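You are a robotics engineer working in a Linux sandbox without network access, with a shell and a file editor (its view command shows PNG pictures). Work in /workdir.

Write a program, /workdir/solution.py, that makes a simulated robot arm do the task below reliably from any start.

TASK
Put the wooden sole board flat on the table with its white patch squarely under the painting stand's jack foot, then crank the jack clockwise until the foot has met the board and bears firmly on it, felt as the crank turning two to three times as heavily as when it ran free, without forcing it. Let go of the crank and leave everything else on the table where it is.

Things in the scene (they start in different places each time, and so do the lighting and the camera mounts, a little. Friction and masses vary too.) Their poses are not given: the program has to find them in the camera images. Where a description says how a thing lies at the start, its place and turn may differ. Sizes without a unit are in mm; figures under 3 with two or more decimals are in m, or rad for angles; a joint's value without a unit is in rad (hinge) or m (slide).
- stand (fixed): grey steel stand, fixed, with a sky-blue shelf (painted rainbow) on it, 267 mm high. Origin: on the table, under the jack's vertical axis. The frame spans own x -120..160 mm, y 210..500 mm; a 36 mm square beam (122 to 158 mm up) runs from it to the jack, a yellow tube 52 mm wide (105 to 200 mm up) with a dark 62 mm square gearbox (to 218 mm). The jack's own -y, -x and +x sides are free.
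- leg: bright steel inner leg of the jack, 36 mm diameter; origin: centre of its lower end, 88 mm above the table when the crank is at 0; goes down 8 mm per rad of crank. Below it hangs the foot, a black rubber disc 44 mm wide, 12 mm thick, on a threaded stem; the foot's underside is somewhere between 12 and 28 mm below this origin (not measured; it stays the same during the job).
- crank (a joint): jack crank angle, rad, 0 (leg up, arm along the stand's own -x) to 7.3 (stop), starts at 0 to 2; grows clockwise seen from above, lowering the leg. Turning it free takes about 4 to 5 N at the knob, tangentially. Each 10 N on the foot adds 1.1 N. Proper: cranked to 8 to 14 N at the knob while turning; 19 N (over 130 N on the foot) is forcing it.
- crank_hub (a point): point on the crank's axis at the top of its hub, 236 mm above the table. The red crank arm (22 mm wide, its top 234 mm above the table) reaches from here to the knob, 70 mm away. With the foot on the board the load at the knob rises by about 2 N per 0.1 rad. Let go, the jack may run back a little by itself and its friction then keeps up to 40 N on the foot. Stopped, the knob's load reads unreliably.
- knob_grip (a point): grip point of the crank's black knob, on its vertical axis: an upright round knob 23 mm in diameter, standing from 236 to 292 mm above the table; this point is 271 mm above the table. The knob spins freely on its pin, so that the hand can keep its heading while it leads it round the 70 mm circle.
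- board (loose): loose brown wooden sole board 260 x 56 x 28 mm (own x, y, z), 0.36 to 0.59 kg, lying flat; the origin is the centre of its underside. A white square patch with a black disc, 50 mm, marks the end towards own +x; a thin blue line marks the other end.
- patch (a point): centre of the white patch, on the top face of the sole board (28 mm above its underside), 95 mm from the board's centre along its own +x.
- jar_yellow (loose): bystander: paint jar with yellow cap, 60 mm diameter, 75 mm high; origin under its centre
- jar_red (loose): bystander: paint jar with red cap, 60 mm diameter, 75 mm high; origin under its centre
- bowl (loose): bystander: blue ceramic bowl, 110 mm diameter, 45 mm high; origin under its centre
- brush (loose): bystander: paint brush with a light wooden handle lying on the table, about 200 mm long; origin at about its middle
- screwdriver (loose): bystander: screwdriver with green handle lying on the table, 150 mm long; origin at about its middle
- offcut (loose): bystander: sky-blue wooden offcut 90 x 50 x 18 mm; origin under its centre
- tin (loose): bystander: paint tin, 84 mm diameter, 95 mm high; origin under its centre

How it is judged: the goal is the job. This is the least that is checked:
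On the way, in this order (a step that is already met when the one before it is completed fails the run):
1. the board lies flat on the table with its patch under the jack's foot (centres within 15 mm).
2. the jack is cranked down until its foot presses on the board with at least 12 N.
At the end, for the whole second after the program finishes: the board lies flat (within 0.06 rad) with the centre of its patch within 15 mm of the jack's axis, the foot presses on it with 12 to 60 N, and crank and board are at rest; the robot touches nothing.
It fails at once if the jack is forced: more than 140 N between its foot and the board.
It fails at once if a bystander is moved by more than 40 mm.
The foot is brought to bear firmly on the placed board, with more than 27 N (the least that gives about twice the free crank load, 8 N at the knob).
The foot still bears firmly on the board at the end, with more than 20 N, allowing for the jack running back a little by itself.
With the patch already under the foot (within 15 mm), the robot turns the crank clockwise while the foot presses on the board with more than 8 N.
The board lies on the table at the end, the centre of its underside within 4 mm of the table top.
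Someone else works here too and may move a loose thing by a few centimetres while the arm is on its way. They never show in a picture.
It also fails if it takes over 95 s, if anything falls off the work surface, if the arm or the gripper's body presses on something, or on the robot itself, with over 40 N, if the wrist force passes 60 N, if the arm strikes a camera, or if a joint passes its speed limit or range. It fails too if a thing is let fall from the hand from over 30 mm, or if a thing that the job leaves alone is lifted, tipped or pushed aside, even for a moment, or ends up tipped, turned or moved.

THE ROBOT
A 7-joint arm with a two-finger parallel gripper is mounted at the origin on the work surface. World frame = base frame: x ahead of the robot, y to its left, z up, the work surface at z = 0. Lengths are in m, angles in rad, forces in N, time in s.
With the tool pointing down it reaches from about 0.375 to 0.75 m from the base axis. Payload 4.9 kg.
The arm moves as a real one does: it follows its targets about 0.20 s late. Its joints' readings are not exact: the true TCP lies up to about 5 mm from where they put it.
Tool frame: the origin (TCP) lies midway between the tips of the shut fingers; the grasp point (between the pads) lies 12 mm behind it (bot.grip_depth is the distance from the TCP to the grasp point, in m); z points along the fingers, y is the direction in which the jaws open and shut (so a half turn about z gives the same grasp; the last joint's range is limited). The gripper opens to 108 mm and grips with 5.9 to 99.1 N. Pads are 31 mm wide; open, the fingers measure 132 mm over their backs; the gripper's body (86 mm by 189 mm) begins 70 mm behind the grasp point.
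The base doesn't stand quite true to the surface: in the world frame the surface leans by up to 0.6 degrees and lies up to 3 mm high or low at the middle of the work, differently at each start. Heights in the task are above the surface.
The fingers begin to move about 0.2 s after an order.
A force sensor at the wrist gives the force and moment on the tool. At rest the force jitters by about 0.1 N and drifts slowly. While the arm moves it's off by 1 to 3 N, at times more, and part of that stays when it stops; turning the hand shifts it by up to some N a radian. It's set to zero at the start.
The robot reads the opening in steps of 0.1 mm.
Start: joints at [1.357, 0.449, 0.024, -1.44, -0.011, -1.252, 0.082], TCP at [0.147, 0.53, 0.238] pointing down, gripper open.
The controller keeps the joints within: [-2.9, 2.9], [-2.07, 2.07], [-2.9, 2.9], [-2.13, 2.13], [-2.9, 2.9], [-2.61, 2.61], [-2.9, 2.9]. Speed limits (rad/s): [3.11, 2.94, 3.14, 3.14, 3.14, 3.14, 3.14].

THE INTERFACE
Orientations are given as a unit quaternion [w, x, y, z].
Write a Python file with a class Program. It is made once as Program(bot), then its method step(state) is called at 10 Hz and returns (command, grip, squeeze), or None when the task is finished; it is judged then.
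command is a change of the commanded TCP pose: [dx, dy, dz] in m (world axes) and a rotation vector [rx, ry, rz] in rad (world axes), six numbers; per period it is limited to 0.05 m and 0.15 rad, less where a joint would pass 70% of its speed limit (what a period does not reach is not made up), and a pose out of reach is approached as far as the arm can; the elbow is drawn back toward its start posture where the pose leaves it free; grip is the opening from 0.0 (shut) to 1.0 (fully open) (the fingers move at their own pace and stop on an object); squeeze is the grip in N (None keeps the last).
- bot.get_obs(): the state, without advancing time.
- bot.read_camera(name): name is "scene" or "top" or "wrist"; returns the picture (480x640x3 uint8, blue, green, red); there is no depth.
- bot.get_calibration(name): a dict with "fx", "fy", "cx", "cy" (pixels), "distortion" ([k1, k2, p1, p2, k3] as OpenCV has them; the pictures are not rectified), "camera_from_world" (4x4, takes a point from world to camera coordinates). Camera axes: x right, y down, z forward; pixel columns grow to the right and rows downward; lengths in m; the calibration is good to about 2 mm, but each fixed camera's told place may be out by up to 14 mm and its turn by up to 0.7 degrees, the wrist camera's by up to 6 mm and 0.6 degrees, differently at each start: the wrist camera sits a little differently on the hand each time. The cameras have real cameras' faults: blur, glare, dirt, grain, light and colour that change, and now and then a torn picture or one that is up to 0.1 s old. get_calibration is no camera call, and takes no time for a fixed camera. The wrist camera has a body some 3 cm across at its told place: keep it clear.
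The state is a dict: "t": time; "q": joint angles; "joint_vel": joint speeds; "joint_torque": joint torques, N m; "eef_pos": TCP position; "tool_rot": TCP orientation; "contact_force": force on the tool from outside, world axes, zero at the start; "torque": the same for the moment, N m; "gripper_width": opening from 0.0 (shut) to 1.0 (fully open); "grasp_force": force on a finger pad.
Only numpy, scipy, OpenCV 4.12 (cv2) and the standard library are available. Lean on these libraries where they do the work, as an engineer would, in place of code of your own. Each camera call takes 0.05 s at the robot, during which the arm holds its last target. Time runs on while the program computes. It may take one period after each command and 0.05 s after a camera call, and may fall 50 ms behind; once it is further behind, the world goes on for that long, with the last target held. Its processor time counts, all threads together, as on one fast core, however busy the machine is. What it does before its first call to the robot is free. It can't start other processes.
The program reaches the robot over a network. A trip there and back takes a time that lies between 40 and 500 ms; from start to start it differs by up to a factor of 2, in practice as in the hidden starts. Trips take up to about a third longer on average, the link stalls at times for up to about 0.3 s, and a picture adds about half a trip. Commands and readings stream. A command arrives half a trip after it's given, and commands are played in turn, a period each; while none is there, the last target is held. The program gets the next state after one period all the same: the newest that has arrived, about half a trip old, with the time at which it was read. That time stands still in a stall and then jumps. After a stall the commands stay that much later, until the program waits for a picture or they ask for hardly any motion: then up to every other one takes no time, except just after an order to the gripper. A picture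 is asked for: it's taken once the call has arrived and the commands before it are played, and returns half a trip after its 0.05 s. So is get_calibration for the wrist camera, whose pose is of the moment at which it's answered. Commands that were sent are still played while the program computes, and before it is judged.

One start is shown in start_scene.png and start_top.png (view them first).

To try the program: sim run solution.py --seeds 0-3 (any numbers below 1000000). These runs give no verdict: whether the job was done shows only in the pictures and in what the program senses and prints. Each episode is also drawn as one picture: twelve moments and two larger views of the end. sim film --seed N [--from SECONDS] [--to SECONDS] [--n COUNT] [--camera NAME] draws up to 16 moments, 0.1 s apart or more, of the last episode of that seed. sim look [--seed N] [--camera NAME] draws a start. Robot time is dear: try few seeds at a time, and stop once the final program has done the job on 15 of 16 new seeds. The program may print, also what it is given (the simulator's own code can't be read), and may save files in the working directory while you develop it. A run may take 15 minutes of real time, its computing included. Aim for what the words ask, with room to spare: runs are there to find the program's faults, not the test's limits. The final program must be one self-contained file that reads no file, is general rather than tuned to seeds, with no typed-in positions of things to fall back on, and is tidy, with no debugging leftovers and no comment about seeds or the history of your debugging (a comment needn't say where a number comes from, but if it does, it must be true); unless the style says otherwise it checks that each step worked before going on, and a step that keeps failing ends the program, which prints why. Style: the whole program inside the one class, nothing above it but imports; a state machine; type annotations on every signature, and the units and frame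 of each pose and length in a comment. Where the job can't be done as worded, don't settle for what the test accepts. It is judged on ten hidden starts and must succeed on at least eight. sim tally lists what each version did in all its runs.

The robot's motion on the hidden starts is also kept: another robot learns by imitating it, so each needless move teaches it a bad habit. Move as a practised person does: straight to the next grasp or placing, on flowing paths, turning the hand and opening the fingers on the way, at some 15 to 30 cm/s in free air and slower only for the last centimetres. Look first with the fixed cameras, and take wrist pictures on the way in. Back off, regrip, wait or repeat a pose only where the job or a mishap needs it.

View /workdir/start_scene.png

View /workdir/start_top.png

```bash
cd /workdir; ls -la; sim --help; sim run --help; sim look --help; sim film --help; nproc; python3 -V
```

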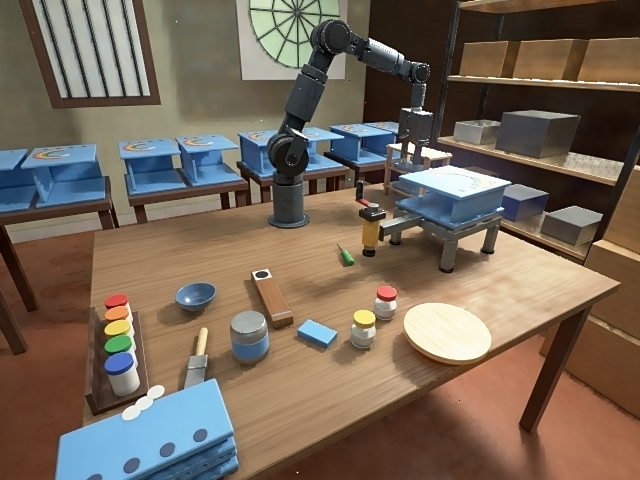

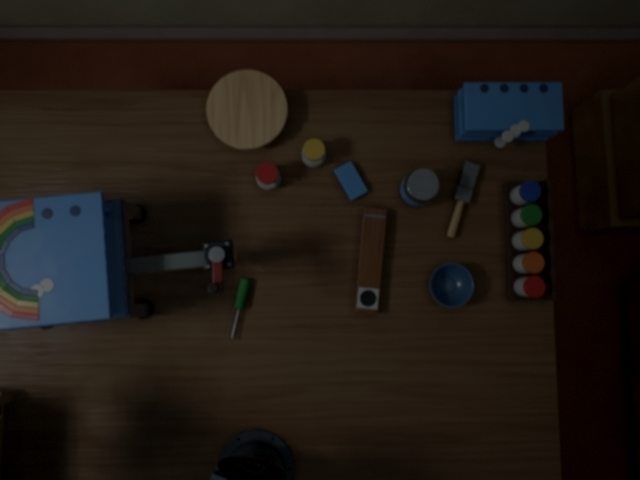

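```text
total 668
drwxr-xr-x  3 agent agent   4096 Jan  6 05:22 .
drwxr-xr-x 23 root  root    4096 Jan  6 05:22 ..
drwxr-xr-x  2 agent agent   4096 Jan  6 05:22 pics
-rw-r--r--  1 agent agent 389149 Jan  1  1970 start_scene.png
-rw-r--r--  1 agent agent 276470 Jan  1  1970 start_top.png
usage: sim [-h] {run,look,film,tally} ...

positional arguments:
  {run,look,film,tally}

options:
  -h, --help            show this help message and exit
usage: sim run [-h] [--seeds SEEDS] [--film] program

positional arguments:
  program

options:
  -h, --help     show this help message and exit
  --seeds SEEDS
  --film
usage: sim look [-h] [--seed SEED] [--camera CAMERA]

options:
  -h, --help       show this help message and exit
  --seed SEED
  --camera CAMERA
usage: sim film [-h] [--seed SEED] [--from START] [--to STOP] [--n N]
                [--camera CAMERA]

options:
  -h, --help       show this help message and exit
  --seed SEED
  --from START
  --to STOP
  --n N
  --camera CAMERA
4
Python 3.13.15
```

```bash
cd /workdir; for s in 0 1 2 3 4 5; do sim look --seed $s --camera top; done; sim look --seed 0 --camera wrist; sim look --seed 0; ls pics; sim tally; python3 -c "import scipy,cv2,numpy;print(scipy.__version__,cv2.__version__,numpy.__version__)"
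```

```text
picture: /workdir/pics/look_1.png
picture: /workdir/pics/look_2.png
picture: /workdir/pics/look_3.png
picture: /workdir/pics/look_4.png
picture: /workdir/pics/look_5.png
picture: /workdir/pics/look_6.png
picture: /workdir/pics/look_7.png
picture: /workdir/pics/look_8.png
look_1.png
look_2.png
look_3.png
look_4.png
look_5.png
look_6.png
look_7.png
look_8.png
no runs yet
1.16.1 4.12.0 2.3.5
```

```bash
cd /workdir; python3 -c "
import cv2,numpy as np
im=[cv2.imread(f'pics/look_{i}.png') for i in range(1,9)]
print([i.shape for i in im])
cv2.imwrite('m.png',np.vstack([np.hstack(im[0:3]),np.hstack(im[3:6])]))
cv2.imwrite('m2.png',np.hstack(im[6:8]))"
```

View /workdir/m.png

View /workdir/m2.png

```text
[(480, 640, 3), (480, 640, 3), (480, 640, 3), (480, 640, 3), (480, 640, 3), (480, 640, 3), (480, 640, 3), (480, 640, 3)]
```

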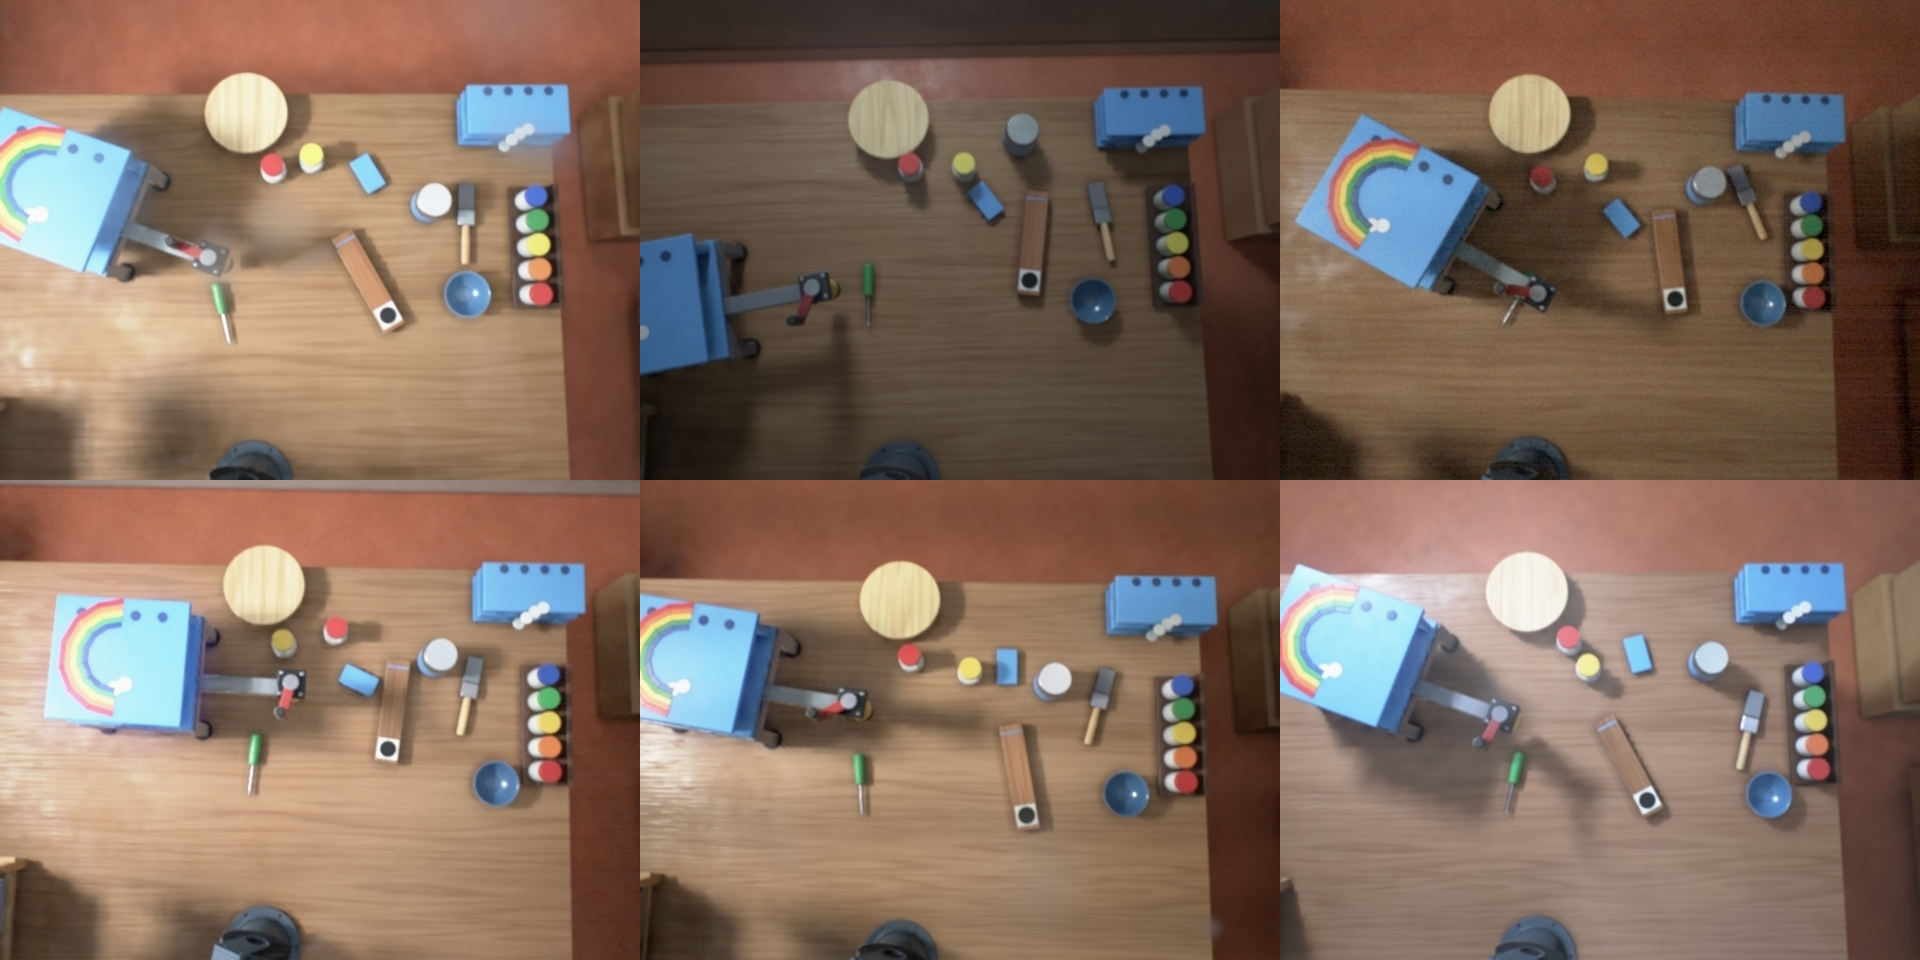

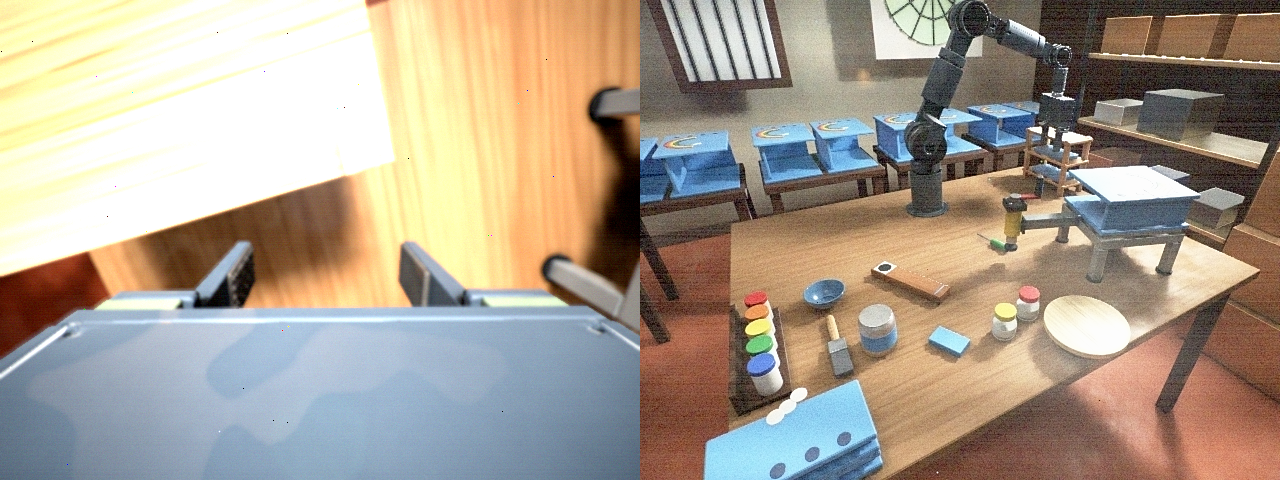

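```bash
cd /workdir; mkdir -p d; cat > probe.py <<'E'
import numpy as np, cv2, pickle, time, os
class Program:
    def __init__(s,bot):
        s.bot=bot; s.n=0
        np.set_printoptions(precision=4,suppress=True)
    def step(s,st):
        b=s.bot
        if s.n==0:
            print(st, b.grip_depth, [a for a in dir(b) if not a.startswith('_')])
            D={}
            for c in ('top','scene','wrist'):
                cal=b.get_calibration(c); print(c,cal,b.get_obs()['t'])
                D[c]=(b.read_camera(c),cal); print(b.get_obs()['t'])
            D['st']=st
            pickle.dump(D,open('d/probe_%d.pkl'%len([f for f in os.listdir('d') if f.startswith('probe')]),'wb'))
        s.n+=1
        print(st['t'])
        if s.n>3: return None
        return np.zeros(6),1.0,None
E
sim run probe.py --seeds 0-1; ls d pics
```

```text
seed 0: ran (2.14 s)
  peaks (forces smoothed over 0.04 s; joint_speed as a share of its limit): {'wrist_N': 0.04, 'joint_speed': 0.0}
  printed:
    {'t': 0.0, 'q': array([ 1.3572,  0.4493,  0.0244, -1.4406, -0.0111, -1.2524,  0.0816]), 'joint_vel': array([-0.0034, -0.0015, -0.0029, -0.0005,  0.0016,  0.0059,  0.0005]), 'joint_torque': array([ -0.0381, -44.3965,  -2.097 ,  14.7386,  -0.8561,  -0.033 ,
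             0.0181]), 'eef_pos': array([0.1465, 0.5299, 0.2383]), 'tool_rot': array([ 0.0001,  0.7958,  0.6056, -0.0002]), 'contact_force': array([0., 0., 0.]), 'torque': array([-0.003 , -0.0019, -0.0044]), 'grasp_force': 0.0, 'gripper_width': 1.0005394345238094} 0.0115 ['PlanningError', 'get_calibration', 'get_obs', 'grip_depth', 'read_camera']
    top {'fx': 534.63, 'fy': 534.63, 'cx': 319.5, 'cy': 239.5, 'distortion': array([0., 0., 0., 0., 0.]), 'camera_from_world': array([[-0.013 , -0.9999, -0.0042, -0.1501],
           [-0.9936,  0.0134, -0.1119,  0.5785],
           [ 0.1119,  0.0028, -0.9937,  1.268 ],
           [ 0.    ,  0.    ,  0.    ,  1.    ]])} 0.0
    0.1083
    scene {'fx': 348.66666666666663, 'fy': 348.66666666666663, 'cx': 319.8333333333333, 'cy': 239.83333333333334, 'distortion': array([0., 0., 0., 0., 0.]), 'camera_from_world': array([[ 0.4942,  0.8693,  0.0112, -0.1453],
           [ 0.4346, -0.2359, -0.8692, -0.1157],
           [-0.7529,  0.4344, -0.4944,  1.5338],
           [ 0.    ,  0.    ,  0.    ,  1.    ]])} 0.1083
    0.2417
    wrist {'fx': 269.76, 'fy': 288.56, 'cx': 322.3, 'cy': 217.1, 'distortion': array([0., 0., 0., 0., 0.]), 'camera_from_world': array([[ 0.9635, -0.2679, -0.0002,  0.0036],
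           [-0.2591, -0.9321,  0.2532,  0.4997],
           [-0.068 , -0.2439, -0.9674,  0.5727],
           [ 0.    ,  0.    ,  0.    ,  1.    ]])} 0.3333
    0.475
    0.0
    0.575
    0.675
    0.7667
seed 1: ran (2.29 s)
  peaks (forces smoothed over 0.04 s; joint_speed as a share of its limit): {'wrist_N': 0.02, 'joint_speed': 0.0}
  printed:
    {'t': 0.0, 'q': array([ 1.3572,  0.4499,  0.0244, -1.4403, -0.011 , -1.2523,  0.0816]), 'joint_vel': array([-0.0031, -0.0002,  0.0037,  0.0029,  0.0026,  0.0038,  0.0012]), 'joint_torque': array([ -0.3623, -39.9682,  -2.1734,  16.5006,  -0.8626,  -0.0001,
             0.0177]), 'eef_pos': array([0.1465, 0.53  , 0.2381]), 'tool_rot': array([ 0.0002,  0.7958,  0.6056, -0.0003]), 'contact_force': array([0., 0., 0.]), 'torque': array([ 0.0044, -0.01  ,  0.003 ]), 'grasp_force': 0.0, 'gripper_width': 1.0005394345238094} 0.0115 ['PlanningError', 'get_calibration', 'get_obs', 'grip_depth', 'read_camera']
    top {'fx': 534.63, 'fy': 534.63, 'cx': 319.5, 'cy': 239.5, 'distortion': array([0., 0., 0., 0., 0.]), 'camera_from_world': array([[-0.0198, -0.9998, -0.0078, -0.121 ],
           [-0.9933,  0.0206, -0.1136,  0.5664],
           [ 0.1137,  0.0055, -0.9935,  1.2822],
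           [ 0.    ,  0.    ,  0.    ,  1.    ]])} 0.0
    0.1333
    scene {'fx': 348.66666666666663, 'fy': 348.66666666666663, 'cx': 319.8333333333333, 'cy': 239.83333333333334, 'distortion': array([0., 0., 0., 0., 0.]), 'camera_from_world': array([[ 0.5132,  0.8582,  0.0073, -0.1658],
           [ 0.4002, -0.2317, -0.8867, -0.1121],
           [-0.7592,  0.458 , -0.4624,  1.5254],
           [ 0.    ,  0.    ,  0.    ,  1.    ]])} 0.1333
    0.3083
    wrist {'fx': 269.76, 'fy': 288.56, 'cx': 322.3, 'cy': 217.1, 'distortion': array([0., 0., 0., 0., 0.]), 'camera_from_world': array([[ 0.9635, -0.2679, -0.0002,  0.0036],
           [-0.2591, -0.932 ,  0.2534,  0.4997],
           [-0.068 , -0.2441, -0.9674,  0.5727],
           [ 0.    ,  0.    ,  0.    ,  1.    ]])} 0.3917
    0.6083
    0.0
    0.7
    0.8
    0.9
seed 0 drawn, picture: /workdir/pics/film_2_0.png
seed 1 drawn, picture: /workdir/pics/film_2_1.png
2 run
d:
probe_0.pkl
probe_1.pkl

pics:
film_2_0.png
film_2_1.png
look_1.png
look_2.png
look_3.png
look_4.png
look_5.png
look_6.png
look_7.png
look_8.png
```

```bash
cd /workdir; cat > a.py <<'E'
import pickle,numpy as np,cv2
from scipy.spatial.transform import Rotation as R
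np.set_printoptions(precision=4,suppress=True)
for k in (0,1):
    D=pickle.load(open(f'd/probe_{k}.pkl','rb'))
    st=D['st'];q=st['tool_rot'];T=np.eye(4);T[:3,:3]=R.from_quat(q,scalar_first=True).as_matrix();T[:3,3]=st['eef_pos']
    print(T)
    print(np.linalg.inv(T)@np.linalg.inv(D['wrist'][1]['camera_from_world']))
    for c in ('top','scene'): print(np.linalg.inv(D[c][1]['camera_from_world'])[:3,3])
D=pickle.load(open(f'd/probe_0.pkl','rb'));E=pickle.load(open(f'd/probe_1.pkl','rb'))
z=lambda i,x,y,w,h,s:cv2.resize(i[y:y+h,x:x+w],None,fx=s,fy=s,interpolation=cv2.INTER_CUBIC)
cv2.imwrite('m.png',np.vstack([np.hstack([z(X['top'][0],100,200,160,120,5),z(X['scene'][0],300,160,160,120,5)]) for X in (D,E)]))
E
python3 a.py
```

View /workdir/m.png

View /workdir/pics/film_2_0.png

```text
[[ 0.2666  0.9638 -0.0002  0.1465]
 [ 0.9638 -0.2666 -0.0005  0.5299]
 [-0.0005 -0.0001 -1.      0.2383]
 [ 0.      0.      0.      1.    ]]
[[-0.0014 -0.9675 -0.2527  0.0785]
 [ 1.     -0.0013 -0.0005 -0.0026]
 [ 0.0001 -0.2527  0.9675 -0.1893]
 [ 0.      0.      0.      1.    ]]
[ 0.4309 -0.1613  1.3242]
[ 1.2769 -0.5672  0.6594]
[[ 0.2665  0.9638 -0.0002  0.1465]
 [ 0.9638 -0.2665 -0.0008  0.53  ]
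 [-0.0008 -0.     -1.      0.2381]
 [ 0.      0.      0.      1.    ]]
[[-0.0014 -0.9676 -0.2527  0.0785]
 [ 1.     -0.0013 -0.0005 -0.0026]
 [ 0.0001 -0.2527  0.9676 -0.1893]
 [ 0.      0.      0.      1.    ]]
[ 0.4144 -0.1396  1.3373]
[ 1.2881 -0.5823  0.6071]
```

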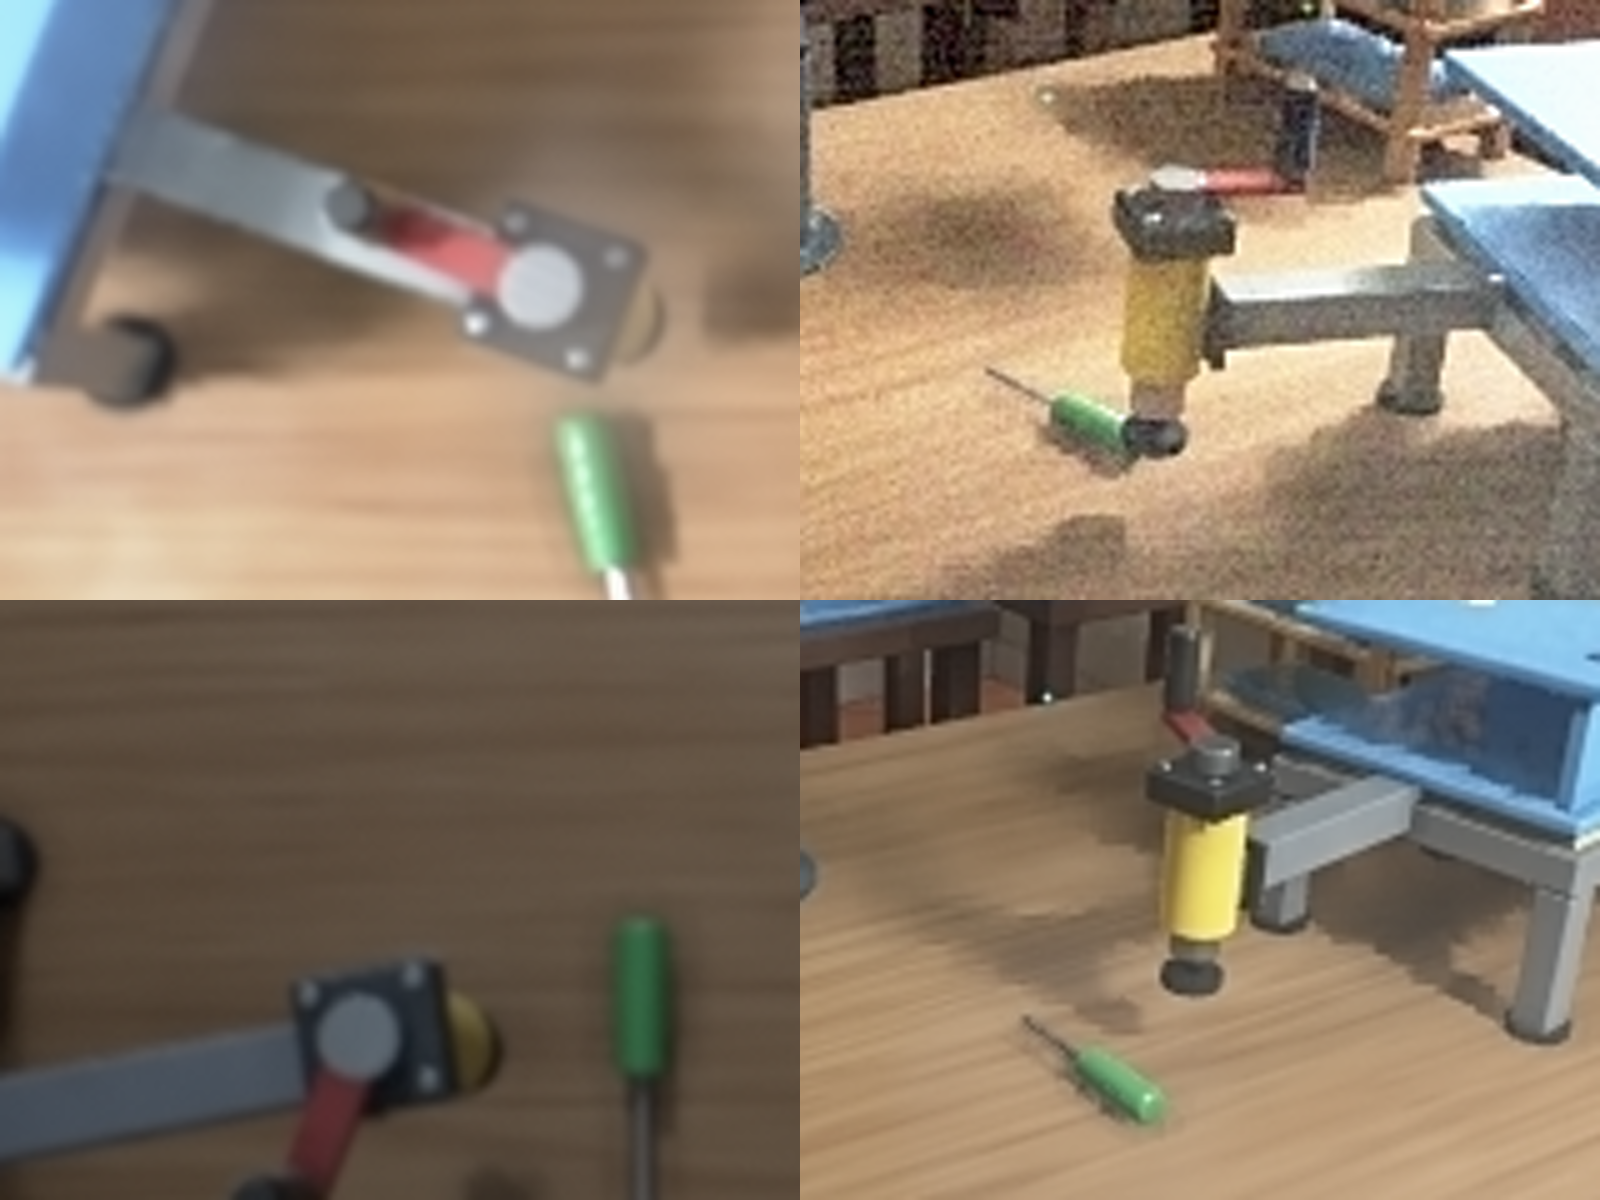

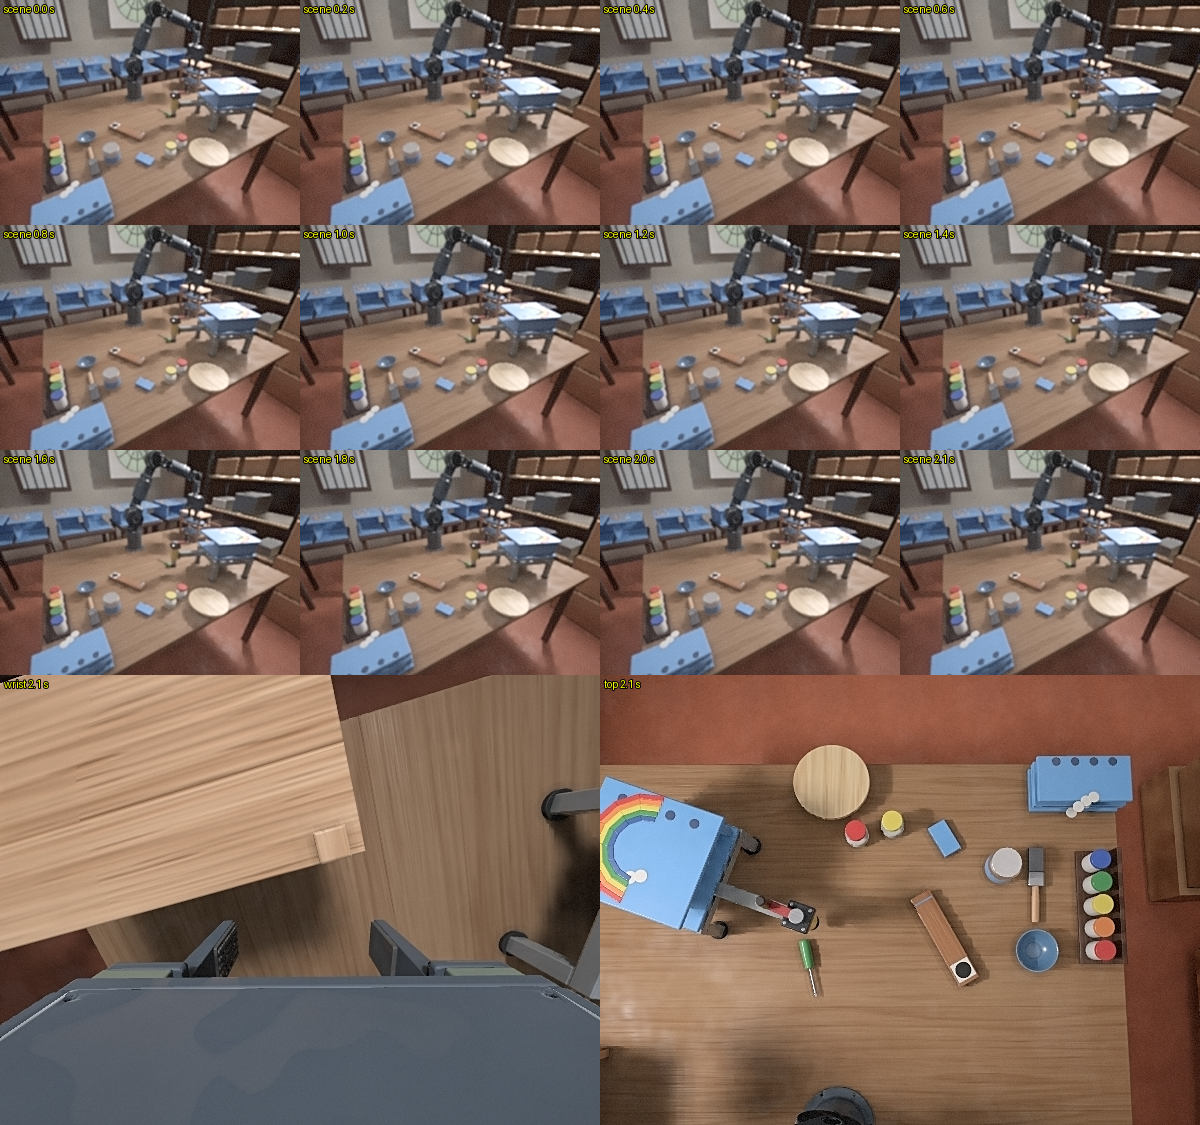

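```bash
cd /workdir; mkdir -p L; time for s in $(seq 0 47); do p=$(sim look --seed $s --camera top | awk '{print $2}'); mv $p L/top_$s.png; done
python3 -c "
import cv2,numpy as np
for k in range(2):
  im=[cv2.imread(f'L/top_{i}.png')[90:390,110:530] for i in range(24*k,24*k+24)]
  im=[cv2.putText(cv2.convertScaleAbs(i,alpha=130/i.mean()),str(n+24*k),(5,290),0,.8,(255,255,255),2) for n,i in enumerate(im)]
  cv2.imwrite(f'm{k}.png',np.vstack([np.hstack(im[j:j+4]) for j in range(0,24,4)]))"
```

View /workdir/m0.png

View /workdir/m1.png

```text

real	1m15.692s
user	0m1.306s
sys	0m0.284s
```

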